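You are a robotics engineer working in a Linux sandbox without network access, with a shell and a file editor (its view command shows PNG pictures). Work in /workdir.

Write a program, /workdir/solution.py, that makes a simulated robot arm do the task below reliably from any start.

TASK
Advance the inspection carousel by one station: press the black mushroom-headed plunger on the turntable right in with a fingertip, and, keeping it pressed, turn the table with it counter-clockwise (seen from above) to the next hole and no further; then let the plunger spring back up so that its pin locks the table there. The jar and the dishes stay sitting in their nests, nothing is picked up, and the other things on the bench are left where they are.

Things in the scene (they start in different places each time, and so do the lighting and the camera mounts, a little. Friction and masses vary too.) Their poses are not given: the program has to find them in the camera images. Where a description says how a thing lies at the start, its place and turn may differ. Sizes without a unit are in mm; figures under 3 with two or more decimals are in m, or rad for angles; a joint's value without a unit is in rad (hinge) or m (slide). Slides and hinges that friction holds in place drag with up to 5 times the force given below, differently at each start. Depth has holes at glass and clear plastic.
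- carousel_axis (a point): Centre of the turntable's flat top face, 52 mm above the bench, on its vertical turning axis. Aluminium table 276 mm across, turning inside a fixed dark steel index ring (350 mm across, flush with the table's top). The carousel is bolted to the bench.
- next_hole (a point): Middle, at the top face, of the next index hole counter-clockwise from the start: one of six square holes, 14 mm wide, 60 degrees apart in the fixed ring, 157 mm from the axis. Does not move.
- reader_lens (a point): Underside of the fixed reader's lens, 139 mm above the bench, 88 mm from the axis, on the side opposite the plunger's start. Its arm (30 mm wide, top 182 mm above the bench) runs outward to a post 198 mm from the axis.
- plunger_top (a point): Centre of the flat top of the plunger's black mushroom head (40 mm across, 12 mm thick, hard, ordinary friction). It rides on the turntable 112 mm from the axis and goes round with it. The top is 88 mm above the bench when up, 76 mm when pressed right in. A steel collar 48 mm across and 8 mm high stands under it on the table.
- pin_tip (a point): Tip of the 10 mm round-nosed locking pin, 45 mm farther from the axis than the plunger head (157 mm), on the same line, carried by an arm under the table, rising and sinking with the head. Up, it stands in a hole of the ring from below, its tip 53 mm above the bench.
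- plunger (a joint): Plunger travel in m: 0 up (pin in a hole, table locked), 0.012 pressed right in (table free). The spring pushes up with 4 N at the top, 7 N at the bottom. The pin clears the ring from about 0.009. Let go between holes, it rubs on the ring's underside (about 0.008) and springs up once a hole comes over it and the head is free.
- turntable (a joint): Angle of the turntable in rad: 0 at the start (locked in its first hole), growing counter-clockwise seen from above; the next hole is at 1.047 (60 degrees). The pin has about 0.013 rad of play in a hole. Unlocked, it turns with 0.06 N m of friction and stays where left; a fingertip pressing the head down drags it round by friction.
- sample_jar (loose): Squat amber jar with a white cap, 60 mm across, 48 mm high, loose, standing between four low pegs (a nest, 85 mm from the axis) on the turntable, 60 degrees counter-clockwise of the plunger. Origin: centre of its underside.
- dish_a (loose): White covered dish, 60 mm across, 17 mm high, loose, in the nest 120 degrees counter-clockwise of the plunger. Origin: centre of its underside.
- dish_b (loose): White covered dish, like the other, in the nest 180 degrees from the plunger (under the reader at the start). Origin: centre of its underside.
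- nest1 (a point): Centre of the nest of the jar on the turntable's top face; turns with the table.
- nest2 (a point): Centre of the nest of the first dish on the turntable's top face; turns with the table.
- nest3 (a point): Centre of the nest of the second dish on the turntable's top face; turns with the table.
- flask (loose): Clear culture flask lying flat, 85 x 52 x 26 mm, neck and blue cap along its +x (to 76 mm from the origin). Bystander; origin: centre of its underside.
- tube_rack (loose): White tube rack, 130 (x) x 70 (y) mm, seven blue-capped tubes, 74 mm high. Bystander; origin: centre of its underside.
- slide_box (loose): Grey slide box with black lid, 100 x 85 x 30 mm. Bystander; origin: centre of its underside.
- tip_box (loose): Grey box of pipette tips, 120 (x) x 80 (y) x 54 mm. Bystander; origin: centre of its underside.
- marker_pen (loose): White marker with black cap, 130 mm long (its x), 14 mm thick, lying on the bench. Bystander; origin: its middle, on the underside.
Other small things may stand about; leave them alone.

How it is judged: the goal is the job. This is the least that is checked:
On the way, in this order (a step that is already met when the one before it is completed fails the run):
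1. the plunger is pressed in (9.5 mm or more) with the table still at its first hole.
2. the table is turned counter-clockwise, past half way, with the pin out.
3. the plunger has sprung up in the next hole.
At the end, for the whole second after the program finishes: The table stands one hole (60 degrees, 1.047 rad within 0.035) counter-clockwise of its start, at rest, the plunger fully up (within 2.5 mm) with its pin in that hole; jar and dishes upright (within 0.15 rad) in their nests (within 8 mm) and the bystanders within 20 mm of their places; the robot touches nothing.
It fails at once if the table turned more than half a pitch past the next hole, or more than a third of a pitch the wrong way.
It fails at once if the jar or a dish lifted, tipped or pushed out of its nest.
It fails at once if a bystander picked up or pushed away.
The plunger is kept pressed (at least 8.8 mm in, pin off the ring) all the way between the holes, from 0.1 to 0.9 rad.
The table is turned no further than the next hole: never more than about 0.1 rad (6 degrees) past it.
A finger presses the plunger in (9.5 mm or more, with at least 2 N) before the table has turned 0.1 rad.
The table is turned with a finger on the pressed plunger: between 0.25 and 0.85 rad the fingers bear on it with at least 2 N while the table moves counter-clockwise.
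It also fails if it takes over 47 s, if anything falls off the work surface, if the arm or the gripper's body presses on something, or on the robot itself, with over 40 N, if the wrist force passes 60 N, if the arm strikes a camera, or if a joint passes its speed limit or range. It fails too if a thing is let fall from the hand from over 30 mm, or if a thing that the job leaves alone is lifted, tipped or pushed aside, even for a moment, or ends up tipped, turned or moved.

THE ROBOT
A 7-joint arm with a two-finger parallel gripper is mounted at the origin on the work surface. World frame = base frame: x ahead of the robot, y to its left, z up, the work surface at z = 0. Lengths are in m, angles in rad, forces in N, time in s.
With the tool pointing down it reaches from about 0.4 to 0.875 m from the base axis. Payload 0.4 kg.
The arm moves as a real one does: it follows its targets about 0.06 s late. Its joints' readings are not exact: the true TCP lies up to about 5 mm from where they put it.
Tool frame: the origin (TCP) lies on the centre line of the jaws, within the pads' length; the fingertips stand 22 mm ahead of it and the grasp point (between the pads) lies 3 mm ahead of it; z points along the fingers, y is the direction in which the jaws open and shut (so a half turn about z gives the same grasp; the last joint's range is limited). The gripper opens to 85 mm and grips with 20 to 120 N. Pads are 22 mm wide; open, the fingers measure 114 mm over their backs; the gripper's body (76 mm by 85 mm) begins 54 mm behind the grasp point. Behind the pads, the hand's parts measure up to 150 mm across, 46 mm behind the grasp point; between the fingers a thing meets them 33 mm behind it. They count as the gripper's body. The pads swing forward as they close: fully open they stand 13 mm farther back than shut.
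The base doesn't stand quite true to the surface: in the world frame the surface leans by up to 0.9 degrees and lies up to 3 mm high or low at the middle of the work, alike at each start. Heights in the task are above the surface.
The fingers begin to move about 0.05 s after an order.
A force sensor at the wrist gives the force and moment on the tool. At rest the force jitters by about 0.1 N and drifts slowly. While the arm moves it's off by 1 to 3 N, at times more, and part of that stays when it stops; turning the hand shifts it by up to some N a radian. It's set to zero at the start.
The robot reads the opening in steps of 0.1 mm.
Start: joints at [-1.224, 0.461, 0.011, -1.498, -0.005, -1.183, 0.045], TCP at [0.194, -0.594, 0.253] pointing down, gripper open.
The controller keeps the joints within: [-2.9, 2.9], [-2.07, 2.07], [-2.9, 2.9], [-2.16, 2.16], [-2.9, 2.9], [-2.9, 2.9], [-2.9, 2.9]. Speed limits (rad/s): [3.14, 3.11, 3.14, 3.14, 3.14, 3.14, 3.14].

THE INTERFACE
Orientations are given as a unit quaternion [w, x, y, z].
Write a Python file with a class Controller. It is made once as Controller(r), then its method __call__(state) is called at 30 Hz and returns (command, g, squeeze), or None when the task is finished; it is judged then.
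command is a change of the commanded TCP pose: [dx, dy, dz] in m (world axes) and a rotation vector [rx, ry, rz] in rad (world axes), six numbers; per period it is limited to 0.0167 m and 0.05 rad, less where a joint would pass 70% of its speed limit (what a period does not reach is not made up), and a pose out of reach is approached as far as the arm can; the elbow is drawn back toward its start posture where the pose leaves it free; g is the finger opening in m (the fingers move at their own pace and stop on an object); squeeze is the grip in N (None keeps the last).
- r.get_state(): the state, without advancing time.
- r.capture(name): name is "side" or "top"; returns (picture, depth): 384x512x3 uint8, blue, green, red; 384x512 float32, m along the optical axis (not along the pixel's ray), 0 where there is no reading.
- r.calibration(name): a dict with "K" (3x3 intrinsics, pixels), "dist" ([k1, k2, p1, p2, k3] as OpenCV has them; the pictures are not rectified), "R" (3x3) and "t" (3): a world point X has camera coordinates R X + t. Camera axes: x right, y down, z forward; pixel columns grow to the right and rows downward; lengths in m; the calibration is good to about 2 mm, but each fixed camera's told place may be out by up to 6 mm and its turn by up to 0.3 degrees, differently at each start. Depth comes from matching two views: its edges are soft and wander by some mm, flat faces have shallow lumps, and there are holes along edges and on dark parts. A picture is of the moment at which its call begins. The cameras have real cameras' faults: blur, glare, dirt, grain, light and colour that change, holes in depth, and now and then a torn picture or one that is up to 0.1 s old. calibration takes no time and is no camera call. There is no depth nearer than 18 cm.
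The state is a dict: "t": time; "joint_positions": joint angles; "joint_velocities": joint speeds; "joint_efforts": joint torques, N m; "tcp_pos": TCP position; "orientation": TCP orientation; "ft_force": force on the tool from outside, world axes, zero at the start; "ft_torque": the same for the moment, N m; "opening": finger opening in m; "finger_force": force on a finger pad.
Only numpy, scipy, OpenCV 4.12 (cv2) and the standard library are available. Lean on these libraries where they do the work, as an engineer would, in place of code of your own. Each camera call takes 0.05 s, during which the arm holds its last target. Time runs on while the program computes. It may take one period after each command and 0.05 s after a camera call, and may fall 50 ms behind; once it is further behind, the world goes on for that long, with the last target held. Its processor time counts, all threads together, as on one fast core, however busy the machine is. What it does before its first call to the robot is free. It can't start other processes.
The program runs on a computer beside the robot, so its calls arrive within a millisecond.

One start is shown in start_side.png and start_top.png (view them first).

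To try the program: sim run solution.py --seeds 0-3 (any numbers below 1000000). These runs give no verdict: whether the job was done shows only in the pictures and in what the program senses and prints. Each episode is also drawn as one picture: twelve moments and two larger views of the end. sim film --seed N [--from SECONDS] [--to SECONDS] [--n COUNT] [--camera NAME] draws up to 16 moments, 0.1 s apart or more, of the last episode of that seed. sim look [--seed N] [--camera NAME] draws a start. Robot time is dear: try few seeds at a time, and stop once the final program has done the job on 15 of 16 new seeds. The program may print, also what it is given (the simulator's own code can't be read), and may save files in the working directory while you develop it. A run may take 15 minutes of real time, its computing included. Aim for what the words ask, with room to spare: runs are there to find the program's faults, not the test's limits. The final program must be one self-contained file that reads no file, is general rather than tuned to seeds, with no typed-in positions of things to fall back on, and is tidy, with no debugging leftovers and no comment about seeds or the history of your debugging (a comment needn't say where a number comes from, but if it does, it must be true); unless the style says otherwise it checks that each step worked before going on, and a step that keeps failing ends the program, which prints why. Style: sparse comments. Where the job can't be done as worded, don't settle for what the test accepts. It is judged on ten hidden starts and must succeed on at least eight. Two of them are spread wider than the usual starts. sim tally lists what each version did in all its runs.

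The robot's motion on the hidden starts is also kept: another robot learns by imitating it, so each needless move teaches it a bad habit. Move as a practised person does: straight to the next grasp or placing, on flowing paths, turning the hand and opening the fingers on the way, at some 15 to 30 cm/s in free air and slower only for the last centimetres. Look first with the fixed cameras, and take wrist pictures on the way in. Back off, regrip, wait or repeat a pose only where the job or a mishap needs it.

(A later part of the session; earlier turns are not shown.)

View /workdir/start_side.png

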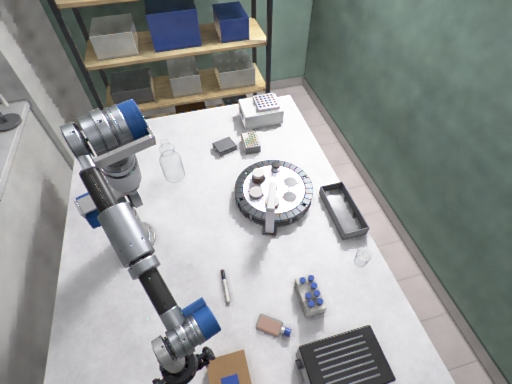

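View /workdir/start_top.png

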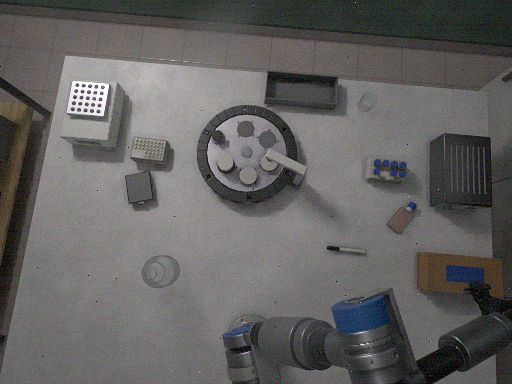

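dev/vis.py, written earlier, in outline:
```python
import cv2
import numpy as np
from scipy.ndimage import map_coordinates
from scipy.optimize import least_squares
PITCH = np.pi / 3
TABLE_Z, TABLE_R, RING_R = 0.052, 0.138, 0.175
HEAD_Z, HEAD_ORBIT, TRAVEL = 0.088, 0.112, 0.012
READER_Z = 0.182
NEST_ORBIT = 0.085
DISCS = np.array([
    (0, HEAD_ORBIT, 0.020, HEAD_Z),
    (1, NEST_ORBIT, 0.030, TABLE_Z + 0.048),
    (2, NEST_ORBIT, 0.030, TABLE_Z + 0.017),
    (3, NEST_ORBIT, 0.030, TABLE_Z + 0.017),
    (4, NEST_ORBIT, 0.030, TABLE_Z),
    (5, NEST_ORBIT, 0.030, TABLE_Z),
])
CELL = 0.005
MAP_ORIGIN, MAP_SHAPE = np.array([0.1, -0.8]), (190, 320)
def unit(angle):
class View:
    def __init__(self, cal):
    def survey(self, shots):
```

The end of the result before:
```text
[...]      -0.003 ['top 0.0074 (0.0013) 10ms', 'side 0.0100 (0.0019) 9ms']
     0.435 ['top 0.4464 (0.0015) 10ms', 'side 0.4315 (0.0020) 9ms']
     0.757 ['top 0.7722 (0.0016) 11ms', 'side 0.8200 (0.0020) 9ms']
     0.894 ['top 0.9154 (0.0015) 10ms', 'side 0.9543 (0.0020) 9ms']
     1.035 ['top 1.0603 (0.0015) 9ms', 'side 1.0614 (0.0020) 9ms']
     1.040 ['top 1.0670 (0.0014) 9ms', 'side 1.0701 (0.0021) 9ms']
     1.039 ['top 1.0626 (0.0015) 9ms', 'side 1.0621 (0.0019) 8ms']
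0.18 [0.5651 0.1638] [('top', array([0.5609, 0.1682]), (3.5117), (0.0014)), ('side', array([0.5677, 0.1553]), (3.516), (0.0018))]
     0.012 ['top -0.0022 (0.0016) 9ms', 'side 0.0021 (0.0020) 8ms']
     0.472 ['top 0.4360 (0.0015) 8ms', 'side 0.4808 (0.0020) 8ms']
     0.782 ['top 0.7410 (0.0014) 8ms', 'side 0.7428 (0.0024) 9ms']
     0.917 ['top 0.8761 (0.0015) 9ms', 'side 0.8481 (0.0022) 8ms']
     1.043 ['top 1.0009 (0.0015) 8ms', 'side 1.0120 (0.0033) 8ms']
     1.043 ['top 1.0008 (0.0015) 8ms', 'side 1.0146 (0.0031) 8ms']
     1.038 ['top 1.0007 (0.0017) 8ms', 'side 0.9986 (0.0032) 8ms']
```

```bash
cd /workdir; cat > dev/wrap.py <<'E'

import pickle, time
_Base=Controller
class Controller(_Base):
    def __init__(s,r):
        super().__init__(r); s.log=[]; s.ph='';s.looks=[]
    def __call__(s,st):
        c=super().__call__(st)
        g=s.plan.gi_yieldfrom
        s.log.append((g.__name__ if g else '',st,getattr(s,'target',None),getattr(s,'tare',np.zeros(3))))
        if c is None:
            pickle.dump(dict(log=s.log,ax=s.axis,th=s.start),open('/workdir/dev/logs/%d.pkl'%time.time_ns(),'wb'))
            T=[(l[1],l[3]) for l in s.log if l[0]=='turn']
            F=np.array([t['ft_force']-z for t,z in T]);P=np.array([t['tcp_pos'] for t,z in T])
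            r=np.linalg.norm(P[:,:2]-s.axis,axis=1)
            print('axis',s.axis.round(3),'start %.0f'%np.degrees(s.start),'views',len(s.views),'Fz %.1f..%.1f Flat %.1f z %.1f..%.1f dr %.1f'%(F[:,2].min(),F[:,2].max(),np.linalg.norm(F[:,:2],axis=1).max(),P[:,2].min()*1e3,P[:,2].max()*1e3,(r[-1]-r[0])*1e3))
            print(' '.join(s.looks))
        return c
    def look(s,tries=2):
        x=super().look(tries); s.looks.append('[%.2f %.3f %+.3f]'%(s.state['t'],x,x-s.swept(s.tcp))); return x
E
mkdir -p dev/logs; cat solution.py dev/wrap.py > dev/p2.py; sim run dev/p2.py --seeds 1-4
```

```text
seed 1: ran (9.7 s)
  peaks (forces smoothed over 0.04 s; joint_speed as a share of its limit): {'wrist_N': 16.9, 'joint_speed': 0.29}
  printed:
    Done: the table turned 1.043 rad and the plunger sprang up 12.7 mm.
    axis [0.565 0.164] start 201 views 2 Fz 12.4..16.9 Flat 8.5 z 100.5..101.3 dr 6.1
    [6.10 0.821 -0.034] [6.32 0.930 -0.034] [6.53 0.990 -0.034] [6.75 1.027 -0.033] [6.97 1.041 -0.034] [8.35 1.043 -0.058]
seed 2: ran (9.25 s)
  peaks (forces smoothed over 0.04 s; joint_speed as a share of its limit): {'wrist_N': 23.93, 'joint_speed': 0.29}
  printed:
    Done: the table turned 1.062 rad and the plunger sprang up 12.1 mm.
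    axis [ 0.607 -0.081] start 91 views 2 Fz 11.4..25.9 Flat 5.2 z 101.4..101.6 dr 2.1
    [6.00 0.886 +0.015] [6.22 0.976 +0.020] [6.43 1.004 +0.017] [6.65 1.042 +0.018] [7.90 1.062 +0.030]
seed 3: ran (9.0 s)
  peaks (forces smoothed over 0.04 s; joint_speed as a share of its limit): {'wrist_N': 30.76, 'joint_speed': 0.3}
  printed:
    Done: the table turned 1.048 rad and the plunger sprang up 12.0 mm.
    axis [ 0.573 -0.134] start 140 views 2 Fz 5.6..33.5 Flat 8.8 z 101.4..102.5 dr -3.0
    [5.40 0.839 -0.017] [5.62 0.951 -0.018] [5.83 0.992 -0.020] [6.05 1.025 -0.020] [6.27 1.044 -0.024] [7.65 1.048 -0.038]
seed 4: ran (9.53 s)
  peaks (forces smoothed over 0.04 s; joint_speed as a share of its limit): {'wrist_N': 24.41, 'joint_speed': 0.27}
  printed:
    Done: the table turned 1.054 rad and the plunger sprang up 12.3 mm.
    axis [ 0.579 -0.03 ] start 74 views 2 Fz 9.5..27.1 Flat 7.5 z 101.1..101.3 dr -7.2
    [6.07 0.864 -0.001] [6.28 0.960 -0.002] [6.50 0.992 -0.005] [6.72 1.029 -0.007] [6.93 1.049 -0.007] [8.18 1.054 +0.017]
seed 1 drawn, picture: /workdir/pics/film_13_1.png
seed 2 drawn, picture: /workdir/pics/film_13_2.png
seed 3 drawn, picture: /workdir/pics/film_13_3.png
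seed 4 drawn, picture: /workdir/pics/film_13_4.png
4 run
```

View /workdir/pics/film_13_3.png

```bash
cd /workdir/dev; cat > l2.py <<'E'
import pickle,glob,sys
import numpy as np
from vis import unit
np.set_printoptions(precision=1,suppress=True,linewidth=200)
for f in sorted(glob.glob('logs/*.pkl'))[::-1]:
    d=pickle.load(open(f,'rb'))
    if abs(np.degrees(d['th'])-float(sys.argv[1]))>.6: continue
    for i,(ph,st,p,z) in enumerate(d['log']):
        if ph in('approach','follow') and i%10: continue
        q=st['tcp_pos'][:2]-d['ax'];a=np.arctan2(q[1],q[0]);F=st['ft_force']-z
        print(ph,'%.2f'%st['t'],'z %.1f cmd %.1f r %.1f a %.3f'%(st['tcp_pos'][2]*1e3,p[2]*1e3,np.linalg.norm(q)*1e3,(a-d['th']+1)%(2*np.pi)-1),np.array([F[:2]@unit(a),F[:2]@unit(a+np.pi/2),F[2]]),np.array([(st['tcp_pos']-p)[:2]@unit(a+k) for k in(0,np.pi/2)])*1e3,np.sign(st['joint_velocities']*(abs(st['joint_velocities'])>.006)).astype(int))
    break
E
python3 l2.py 140
```

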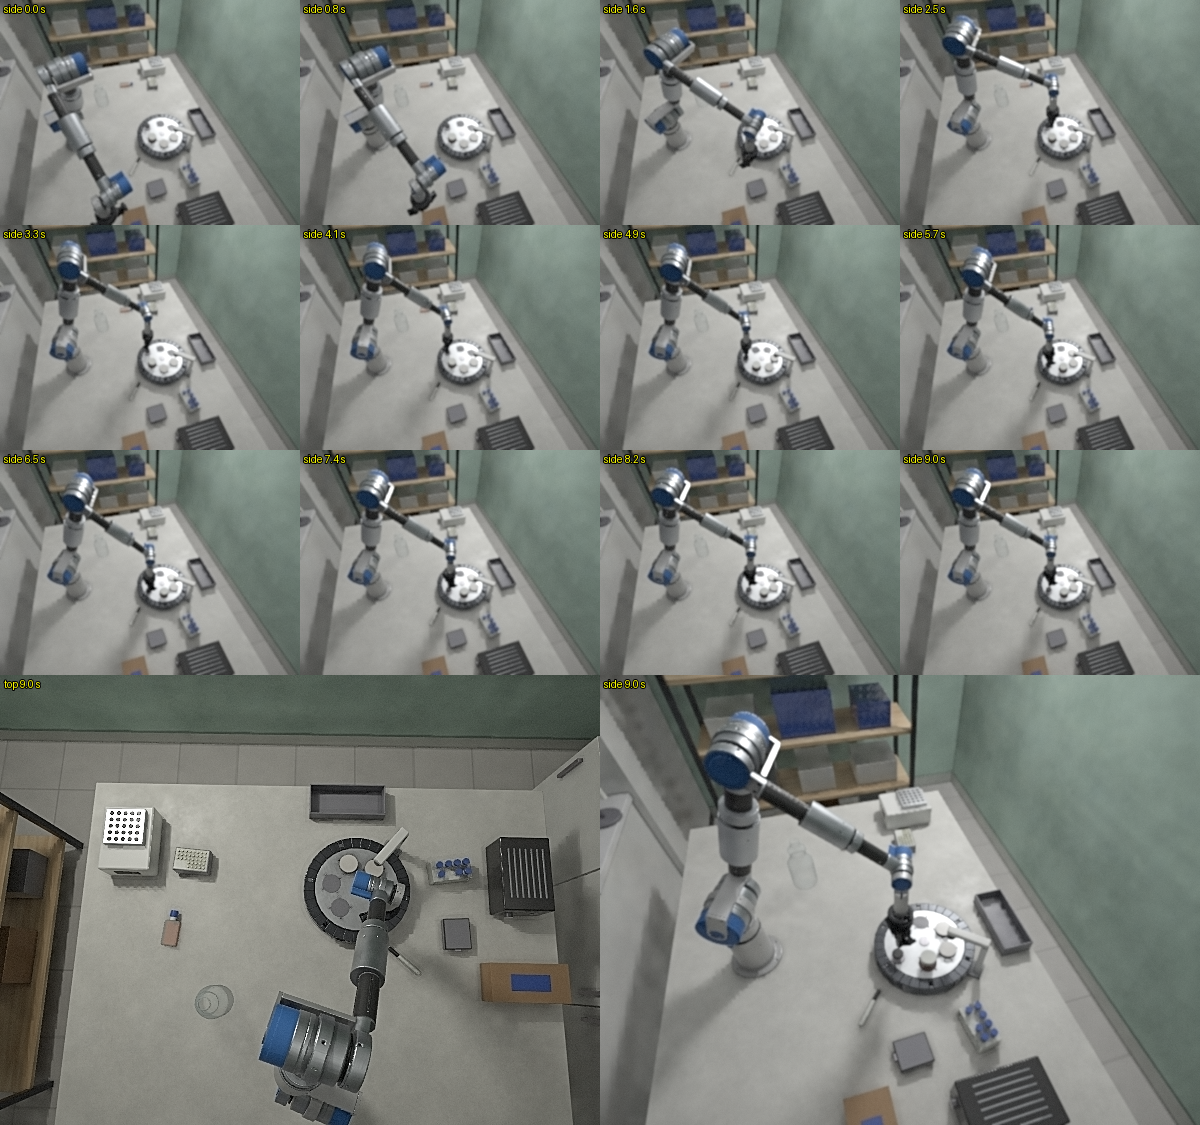

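```text
approach 0.00 z 252.5 cmd 252.5 r 596.7 a 1.585 [0. 0. 0.] [ 0.6 -0.2] [0 0 0 0 0 0 0]
approach 0.63 z 252.2 cmd 252.7 r 574.8 a 1.601 [ 0.6 -0.2  1.3] [19.3 -5.8] [ 1 -1  1 -1 -1  1  1]
approach 0.97 z 253.6 cmd 252.8 r 490.1 a 1.652 [-0.2 -1.  -1.2] [22.2 -4.4] [ 1 -1  1 -1 -1  1  1]
approach 1.30 z 253.5 cmd 252.5 r 398.6 a 1.694 [ 0.9  0.4 -0.3] [22.6 -1.8] [ 1 -1  1 -1 -1  1  1]
approach 1.63 z 252.5 cmd 251.1 r 305.5 a 1.713 [ 1.6 -0.   0.5] [22.7  1.5] [ 1 -1  1 -1 -1  1  1]
approach 1.97 z 249.5 cmd 247.2 r 212.8 a 1.674 [ 0.7  1.3 -0.4] [21.9  6.2] [ 1 -1  1 -1 -1  1  1]
approach 2.30 z 241.8 cmd 237.3 r 127.0 a 1.456 [-0.9  1.9 -0.3] [17.7 14.1] [ 1 -1  1 -1 -1  1  1]
approach 2.63 z 221.5 cmd 209.8 r 81.5 a 0.663 [-2.1 -0.5 -2. ] [-1.9 20.6] [ 1  0  1 -1 -1  1  1]
approach 2.97 z 173.0 cmd 152.0 r 107.1 a -0.001 [-0.5 -0.3 -1.5] [-2.8 -2.2] [ 1  1 -1 -1 -1  1  1]
press 3.27 z 131.5 cmd 123.7 r 112.1 a -0.027 [0. 0. 0.] [ 0.2 -3.1] [ 1  1 -1 -1  0  1  0]
press 3.30 z 129.0 cmd 122.3 r 112.0 a -0.021 [-0.1  0.1  0.1] [ 0.  -2.3] [ 1  1 -1 -1  0  1  0]
press 3.33 z 127.0 cmd 121.0 r 111.8 a -0.015 [-0.4  0.5  0.2] [-0.2 -1.7] [ 1  1 -1 -1  0  1  0]
press 3.37 z 125.4 cmd 119.7 r 111.5 a -0.010 [ 0.5  0.6 -0. ] [-0.5 -1.2] [ 1  1 -1 -1  0  1 -1]
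press 3.40 z 124.0 cmd 118.3 r 111.2 a -0.007 [0.5 0.4 0.3] [-0.8 -0.8] [ 1  1 -1  0  0  1 -1]
press 3.43 z 122.6 cmd 117.0 r 111.0 a -0.004 [0.6 0.3 1. ] [-1.  -0.5] [ 1  1 -1 -1  1  1 -1]
press 3.47 z 121.2 cmd 115.7 r 111.0 a -0.003 [ 0.2 -0.2  0.3] [-1.  -0.4] [ 1  1 -1 -1  1  1 -1]
press 3.50 z 119.7 cmd 114.3 r 111.0 a -0.003 [-0.   0.1  0.4] [-1.  -0.3] [ 1  1 -1 -1  1  1 -1]
press 3.53 z 118.2 cmd 113.0 r 111.1 a -0.002 [ 0.4 -0.5  0.4] [-0.9 -0.2] [ 1  1 -1 -1  1  1 -1]
press 3.57 z 116.7 cmd 111.7 r 111.1 a -0.001 [ 0.8 -0.1  0.9] [-0.9 -0.1] [ 1  1 -1 -1  1  1 -1]
press 3.60 z 115.2 cmd 110.3 r 111.2 a -0.001 [ 0.5 -0.1  0.6] [-0.8 -0.1] [ 1  1 -1 -1  1  1 -1]
press 3.63 z 113.7 cmd 109.0 r 111.3 a -0.000 [-0.  -0.2  2.7] [-0.7 -0. ] [ 1  1 -1  0  1  1 -1]
press 3.67 z 112.4 cmd 107.7 r 111.3 a -0.000 [ 0.6 -0.1  4.1] [-0.7 -0. ] [ 1  1 -1  0  1  1 -1]
press 3.70 z 111.1 cmd 106.3 r 111.2 a -0.000 [ 0.8 -0.   4.4] [-0.8 -0. ] [ 1  1 -1  0  1  1 -1]
press 3.73 z 109.8 cmd 105.2 r 111.2 a -0.000 [ 0.7 -0.   5.3] [-0.8 -0. ] [ 1  1 -1 -1  1  1 -1]
press 3.77 z 108.5 cmd 104.4 r 111.2 a -0.000 [ 0.6 -0.5  5.5] [-0.8 -0. ] [ 1  1 -1 -1  1  1 -1]
press 3.80 z 107.2 cmd 103.7 r 111.2 a -0.000 [ 0.7 -0.7  5.1] [-0.8 -0. ] [ 1  1 -1  0  1  1 -1]
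press 3.83 z 106.1 cmd 103.2 r 111.2 a -0.000 [ 0.5 -0.6  5.4] [-0.8 -0. ] [ 1  1 -1  0  1  1 -1]
press 3.87 z 105.2 cmd 102.9 r 111.2 a -0.000 [ 0.6 -0.4  5.5] [-0.8 -0. ] [ 1  1 -1  0  1  1 -1]
press 3.90 z 104.5 cmd 102.6 r 111.2 a 0.000 [-0.4 -0.7  6. ] [-0.8  0. ] [ 1  1 -1  0  1  1 -1]
press 3.93 z 103.9 cmd 102.2 r 111.2 a 0.000 [-0.7 -1.2  6.3] [-0.8  0. ] [ 1  1 -1  0  1  1 -1]
press 3.97 z 103.5 cmd 101.9 r 111.2 a 0.000 [-0.9 -1.3  6.3] [-0.8  0. ] [ 1  1 -1  0  1  1 -1]
press 4.00 z 103.2 cmd 101.6 r 111.3 a 0.000 [-1.6 -1.4  6.5] [-0.7  0.1] [ 1  1 -1  0  1  1 -1]
press 4.03 z 102.9 cmd 101.2 r 111.3 a 0.001 [-2.1 -1.5  6.4] [-0.7  0.1] [ 1  1 -1  0  1  1 -1]
press 4.07 z 102.6 cmd 100.9 r 111.3 a 0.001 [-2.4 -1.6  6.5] [-0.7  0.1] [ 1  1 -1  0  1  1 -1]
press 4.10 z 102.3 cmd 100.6 r 111.3 a 0.001 [-2.3 -1.8  6.8] [-0.7  0.1] [ 1  1 -1  0  1  1 -1]
press 4.13 z 101.9 cmd 100.2 r 111.3 a 0.001 [-3.1 -2.1  6.6] [-0.7  0.1] [ 1  1 -1  0  1  1 -1]
turn 4.17 z 101.7 cmd 100.2 r 111.3 a 0.001 [-2.3 -2.1 13.1] [-0.7 -0.2] [ 1  1 -1  1  1  0 -1]
turn 4.20 z 101.6 cmd 100.3 r 111.2 a 0.001 [-0.8 -1.6 15.6] [-0.7 -0.8] [ 1  1 -1  1  1 -1 -1]
turn 4.23 z 101.6 cmd 100.3 r 111.2 a 0.001 [-0.4 -2.1 15.2] [-0.7 -1.7] [ 1  0 -1  0  1  0 -1]
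turn 4.27 z 101.6 cmd 100.3 r 111.2 a 0.002 [-1.  -3.1 14.2] [-0.7 -2.8] [ 1  0 -1  0  1  0 -1]
turn 4.30 z 101.6 cmd 100.4 r 111.2 a 0.005 [-0.2 -1.6 15.5] [-0.7 -4.1] [ 0  0 -1  0  1 -1 -1]
turn 4.33 z 101.6 cmd 100.4 r 111.1 a 0.008 [ 0.7  0.1 15. ] [-0.7 -5.6] [ 0  0 -1  0  0  0 -1]
turn 4.37 z 101.6 cmd 100.6 r 111.1 a 0.010 [ 1.4 -2.6 19.9] [-0.6 -7.6] [-1  0  0 -1  1  1 -1]
turn 4.40 z 101.5 cmd 100.7 r 110.9 a 0.018 [ 4.1 -3.7 29.6] [-0.8 -9.2] [-1 -1  0 -1  1 -1 -1]
turn 4.43 z 101.4 cmd 100.9 r 110.7 a 0.034 [ 7.1 -2.8 33.5] [ -1.3 -10.3] [-1 -1  0 -1  0  0 -1]
turn 4.47 z 101.4 cmd 101.1 r 110.6 a 0.057 [ 4.9 -3.1 32.2] [ -1.5 -10.8] [-1 -1  1 -1  0  1 -1]
turn 4.50 z 101.5 cmd 101.2 r 110.6 a 0.083 [ 3.6 -2.1 27.7] [ -1.7 -11. ] [-1 -1  1 -1  0  1 -1]
turn 4.53 z 101.5 cmd 101.4 r 110.5 a 0.110 [ 2.9 -3.  24.5] [ -1.9 -11.1] [-1 -1  1 -1 -1  1 -1]
turn 4.57 z 101.6 cmd 101.6 r 110.4 a 0.139 [ 1.  -3.4 22.5] [ -2. -11.] [-1 -1  1 -1 -1  1 -1]
turn 4.60 z 101.6 cmd 101.7 r 110.3 a 0.170 [-0.2 -3.1 20. ] [ -2.1 -10.7] [-1 -1  1 -1 -1  1 -1]
turn 4.63 z 101.7 cmd 101.8 r 110.1 a 0.200 [-0.1 -2.6 17.8] [ -2.3 -10.5] [-1 -1  1 -1 -1  1 -1]
turn 4.67 z 101.7 cmd 101.9 r 110.0 a 0.230 [-2.5 -3.  17. ] [ -2.4 -10.3] [-1 -1  1 -1 -1  1 -1]
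turn 4.70 z 101.7 cmd 102.0 r 109.9 a 0.259 [-2.9 -3.5 16.9] [ -2.4 -10.2] [-1 -1  1 -1 -1  1 -1]
turn 4.73 z 101.7 cmd 102.1 r 109.7 a 0.288 [-3.  -3.5 14.4] [ -2.5 -10.1] [-1 -1  1 -1 -1  1 -1]
turn 4.77 z 101.7 cmd 102.1 r 109.6 a 0.317 [-1.9 -2.7 14.1] [ -2.6 -10. ] [-1 -1  1 -1 -1  1 -1]
turn 4.80 z 101.7 cmd 102.0 r 109.4 a 0.346 [-2.8 -3.2 13.3] [-2.6 -9.9] [-1 -1  1 -1 -1  0 -1]
turn 4.83 z 101.8 cmd 102.1 r 109.3 a 0.375 [-2.2 -4.1 14.4] [-2.7 -9.8] [-1 -1  1 -1 -1  0 -1]
turn 4.87 z 101.8 cmd 102.1 r 109.2 a 0.403 [-2.2 -4.3 15.6] [-2.8 -9.8] [-1 -1  1 -1 -1  0 -1]
turn 4.90 z 101.8 cmd 102.2 r 109.0 a 0.432 [-2.  -3.7 15.7] [-3.  -9.7] [-1 -1  1 -1 -1  0 -1]
turn 4.93 z 101.8 cmd 102.2 r 108.9 a 0.461 [-3.  -3.4 15.1] [-3.  -9.6] [-1 -1  1 -1 -1  0 -1]
turn 4.97 z 101.8 cmd 102.2 r 108.8 a 0.490 [-2.7 -2.9 15.3] [-3.  -9.6] [-1  0  1  0 -1  0 -1]
turn 5.00 z 101.8 cmd 102.3 r 108.6 a 0.519 [-3.2 -2.5 15.9] [-3.1 -9.5] [-1  0  1  0 -1  0 -1]
turn 5.03 z 101.8 cmd 102.4 r 108.5 a 0.548 [-4.3 -3.1 15.7] [-3.  -9.4] [-1  0  1  0 -1  0 -1]
turn 5.07 z 101.9 cmd 102.5 r 108.5 a 0.576 [-7.1 -2.1 17.1] [-2.7 -9.3] [-1  0  1  0 -1  1 -1]
turn 5.10 z 101.9 cmd 102.5 r 108.5 a 0.604 [-7.1 -1.4 14.4] [-2.4 -9.4] [-1  0  1  1 -1  0 -1]
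turn 5.13 z 102.0 cmd 102.3 r 108.4 a 0.632 [-8.4 -2.5  7.7] [-2.1 -9.5] [-1  0  1  1 -1 -1 -1]
turn 5.17 z 102.1 cmd 102.1 r 108.8 a 0.659 [-5.8 -2.2  6.1] [-1.5 -9.6] [-1  0  1  1 -1 -1 -1]
turn 5.20 z 102.2 cmd 102.0 r 109.2 a 0.685 [-3.9 -2.5  6.2] [-0.8 -9.8] [-1  0  1  1 -1 -1 -1]
turn 5.23 z 102.4 cmd 101.8 r 109.4 a 0.713 [-3.9 -1.2  7. ] [ -0.5 -10. ] [-1  1  1  1 -1 -1 -1]
turn 5.27 z 102.5 cmd 101.6 r 109.3 a 0.740 [-5.4 -2.4  5.6] [ -0.2 -10.1] [-1  1  1  1 -1 -1 -1]
turn 5.30 z 102.5 cmd 101.5 r 109.2 a 0.769 [-4.6 -2.7  5.6] [ -0.1 -10.1] [-1  1  1  1 -1 -1 -1]
turn 5.33 z 102.4 cmd 101.3 r 109.1 a 0.798 [-4.4 -3.   6.7] [ -0.1 -10.1] [-1  1  1  1 -1 -1 -1]
turn 5.37 z 102.2 cmd 101.1 r 109.0 a 0.827 [-5.  -2.6  7.3] [ 0.  -9.8] [-1  1  1  1 -1 -1 -1]
turn 5.40 z 102.1 cmd 101.1 r 108.9 a 0.856 [-3.2 -3.6 12.4] [-0.1 -9.3] [-1  1  1  1 -1 -1 -1]
turn 5.48 z 102.1 cmd 101.1 r 108.6 a 0.915 [-1.8 -0.8 13.2] [-0.6 -4.8] [-1  1  1  1 -1 -1 -1]
turn 5.52 z 102.2 cmd 101.0 r 108.6 a 0.927 [-2.4 -3.4 11.6] [-0.5 -5.3] [-1  1  1  1  0 -1 -1]
turn 5.55 z 102.2 cmd 100.9 r 108.6 a 0.939 [-2.8 -2.1 11.6] [-0.4 -5.6] [-1  1  1  1 -1 -1 -1]
turn 5.58 z 102.2 cmd 100.9 r 108.5 a 0.953 [-1.9 -2.6 13.3] [-0.5 -5.5] [-1  1  1  1 -1 -1 -1]
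turn 5.62 z 102.2 cmd 100.9 r 108.5 a 0.969 [-1.7 -2.2 14. ] [-0.5 -5. ] [-1  1  0  1 -1 -1 -1]
turn 5.70 z 102.2 cmd 101.0 r 108.3 a 0.998 [-0.3 -1.7 16.2] [-0.7 -2.7] [-1  1  0  1  0 -1 -1]
turn 5.73 z 102.2 cmd 101.0 r 108.3 a 1.002 [-0.6 -2.9 15.8] [-0.7 -3.2] [-1  1  0  1  0 -1 -1]
turn 5.77 z 102.2 cmd 101.0 r 108.3 a 1.006 [ 0.5 -1.3 14.7] [-0.8 -3.5] [-1  1  0  1  0 -1 -1]
turn 5.80 z 102.2 cmd 101.1 r 108.2 a 1.009 [ 1.5 -1.3 14.9] [-0.8 -3.9] [-1  1  0  1  0 -1 -1]
turn 5.83 z 102.2 cmd 101.1 r 108.2 a 1.012 [ 1.6 -1.9 16.1] [-0.8 -4.3] [ 0  1 -1  1  0 -1 -1]
turn 5.92 z 102.2 cmd 101.2 r 108.1 a 1.024 [ 2.5 -1.7 15.6] [-1.  -3.5] [ 0  1 -1  1  0  0 -1]
turn 5.95 z 102.2 cmd 101.2 r 108.2 a 1.028 [ 0.9 -1.9 14.5] [-1.  -3.7] [ 0  1 -1  1  1 -1 -1]
turn 5.98 z 102.2 cmd 101.2 r 108.2 a 1.032 [ 1.  -2.1 14.1] [-1.  -3.6] [ 0  1 -1  1  1  0 -1]
turn 6.02 z 102.2 cmd 101.2 r 108.2 a 1.038 [ 0.4 -2.1 13.3] [-0.9 -3.4] [ 0  1 -1  1  1  0 -1]
turn 6.05 z 102.2 cmd 101.2 r 108.2 a 1.045 [ 0.1 -1.9 13.9] [-0.9 -2.9] [ 0  1 -1  1  1  0 -1]
turn 6.13 z 102.3 cmd 101.1 r 108.2 a 1.060 [-1.6 -1.4 12.6] [-0.9 -1.4] [ 0  1 -1  1  1  0 -1]
turn 6.17 z 102.2 cmd 101.1 r 108.2 a 1.062 [-1.5 -2.6 13.8] [-0.9 -1.2] [ 1  1 -1  1  1  0 -1]
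turn 6.20 z 102.3 cmd 101.1 r 108.2 a 1.064 [-1.5 -2.1 13.7] [-0.9 -1. ] [ 1  1 -1  1  1  0 -1]
turn 6.23 z 102.3 cmd 101.1 r 108.3 a 1.067 [-1.7 -2.2 12.9] [-0.9 -0.8] [ 1  1 -1  1  1  0 -1]
release 6.27 z 102.3 cmd 101.9 r 108.3 a 1.068 [-2.3 -2.4 12.7] [-0.8 -0.7] [ 1  1 -1  1  1  0 -1]
release 6.35 z 102.3 cmd 102.7 r 108.2 a 1.069 [-2.2 -2.5 12.3] [-0.8 -0.5] [ 1  0 -1  1  1  0 -1]
release 6.38 z 102.3 cmd 103.6 r 108.3 a 1.069 [-2.8 -0.9  8.1] [-0.7 -0.6] [ 1  0 -1  1  1 -1 -1]
release 6.42 z 102.5 cmd 104.4 r 108.3 a 1.068 [-3.5 -0.2  6.2] [-0.6 -0.7] [ 1  0 -1  1  1 -1 -1]
release 6.45 z 102.8 cmd 105.2 r 108.3 a 1.069 [-3.5  0.   6.5] [-0.4 -0.7] [ 1  0 -1  1  1 -1 -1]
release 6.48 z 103.2 cmd 106.1 r 108.3 a 1.069 [-3.5 -0.   6.7] [-0.3 -0.7] [ 1  0 -1  1  1 -1 -1]
release 6.52 z 103.6 cmd 106.9 r 108.3 a 1.069 [-3.   0.1  6.2] [-0.2 -0.7] [ 1  0 -1  1  1 -1 -1]
release 6.55 z 104.0 cmd 107.7 r 108.3 a 1.068 [-3.3  0.1  6. ] [-0.1 -0.8] [ 1  0 -1  1  1 -1 -1]
release 6.58 z 104.4 cmd 108.6 r 108.3 a 1.068 [-3.4  0.1  6.3] [ 0.  -0.8] [ 1  0 -1  1  1 -1 -1]
release 6.62 z 104.8 cmd 109.4 r 108.2 a 1.068 [-3.8  0.3  6.4] [ 0.2 -0.8] [ 1  0 -1  1  1 -1 -1]
release 6.65 z 105.2 cmd 110.2 r 108.2 a 1.068 [-3.7  0.3  5.7] [ 0.3 -0.9] [ 1  0 -1  1  1 -1 -1]
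release 6.68 z 105.6 cmd 111.1 r 108.2 a 1.068 [-3.3  0.3  5.8] [ 0.4 -0.9] [ 1  0 -1  1  1 -1 -1]
release 6.72 z 106.0 cmd 111.9 r 108.2 a 1.068 [-3.3  0.8  5.5] [ 0.5 -0.9] [ 1  0 -1  1  1 -1 -1]
release 6.75 z 106.5 cmd 112.7 r 108.2 a 1.068 [-3.8  0.8  5.7] [ 0.7 -1. ] [ 1 -1 -1  1  1 -1 -1]
release 6.78 z 107.1 cmd 113.6 r 108.2 a 1.068 [-3.6  1.2  5. ] [ 0.8 -1. ] [ 1 -1 -1  1  1 -1 -1]
release 6.82 z 107.8 cmd 114.4 r 108.2 a 1.068 [-3.   1.4  4.9] [ 0.9 -1. ] [ 1 -1 -1  1  1 -1 -1]
release 6.85 z 108.7 cmd 115.2 r 108.2 a 1.068 [-2.9  1.   4.1] [ 1. -1.] [ 1 -1 -1  1  1 -1 -1]
release 6.88 z 109.9 cmd 116.1 r 108.2 a 1.068 [-2.9  1.   3.8] [ 1.1 -1. ] [ 1 -1 -1  1  1 -1 -1]
release 6.92 z 111.1 cmd 116.9 r 108.2 a 1.068 [-3.3  1.   4.1] [ 1.2 -1. ] [ 1 -1 -1  1  1 -1 -1]
release 6.95 z 112.4 cmd 117.7 r 108.2 a 1.068 [-2.5 -0.   3.5] [ 1.2 -1. ] [ 1 -1 -1  1  1 -1 -1]
release 6.98 z 113.7 cmd 118.6 r 108.2 a 1.068 [-2.6 -0.2  3.5] [ 1.3 -1. ] [ 1 -1 -1  1  1 -1 -1]
release 7.02 z 114.9 cmd 119.4 r 108.3 a 1.068 [-1.   0.5  1. ] [ 1.5 -1.1] [ 1 -1 -1  1  1 -1 -1]
release 7.05 z 115.9 cmd 120.2 r 108.9 a 1.065 [-0.6 -0.2  0.6] [ 2.1 -1.4] [ 1 -1 -1  1  1 -1 -1]
release 7.08 z 116.8 cmd 121.1 r 109.3 a 1.065 [-0.3 -0.1  0.2] [ 2.4 -1.4] [ 1 -1 -1  1  1 -1 -1]
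release 7.12 z 117.9 cmd 121.9 r 109.3 a 1.066 [-0.6 -0.3 -0.4] [ 2.5 -1.3] [ 1 -1 -1  1  1 -1 -1]
release 7.15 z 119.0 cmd 122.7 r 109.2 a 1.068 [-0.9 -0.  -0.7] [ 2.3 -1. ] [ 1 -1 -1  1  1 -1 -1]
follow 7.22 z 121.4 cmd 126.4 r 108.6 a 1.072 [-0.5  0.1 -0.4] [ 1.8 -0.6] [ 1 -1 -1  1  1 -1 -1]
follow 7.55 z 156.8 cmd 160.6 r 106.6 a 1.085 [-0.6  0.4 -0. ] [-0.2  0.7] [ 1 -1 -1  1  1 -1 -1]
 7.65 z 163.9 cmd 162.7 r 106.4 a 1.086 [0.1 0.  1. ] [-0.4  0.8] [ 1 -1 -1  1  1 -1 -1]
```

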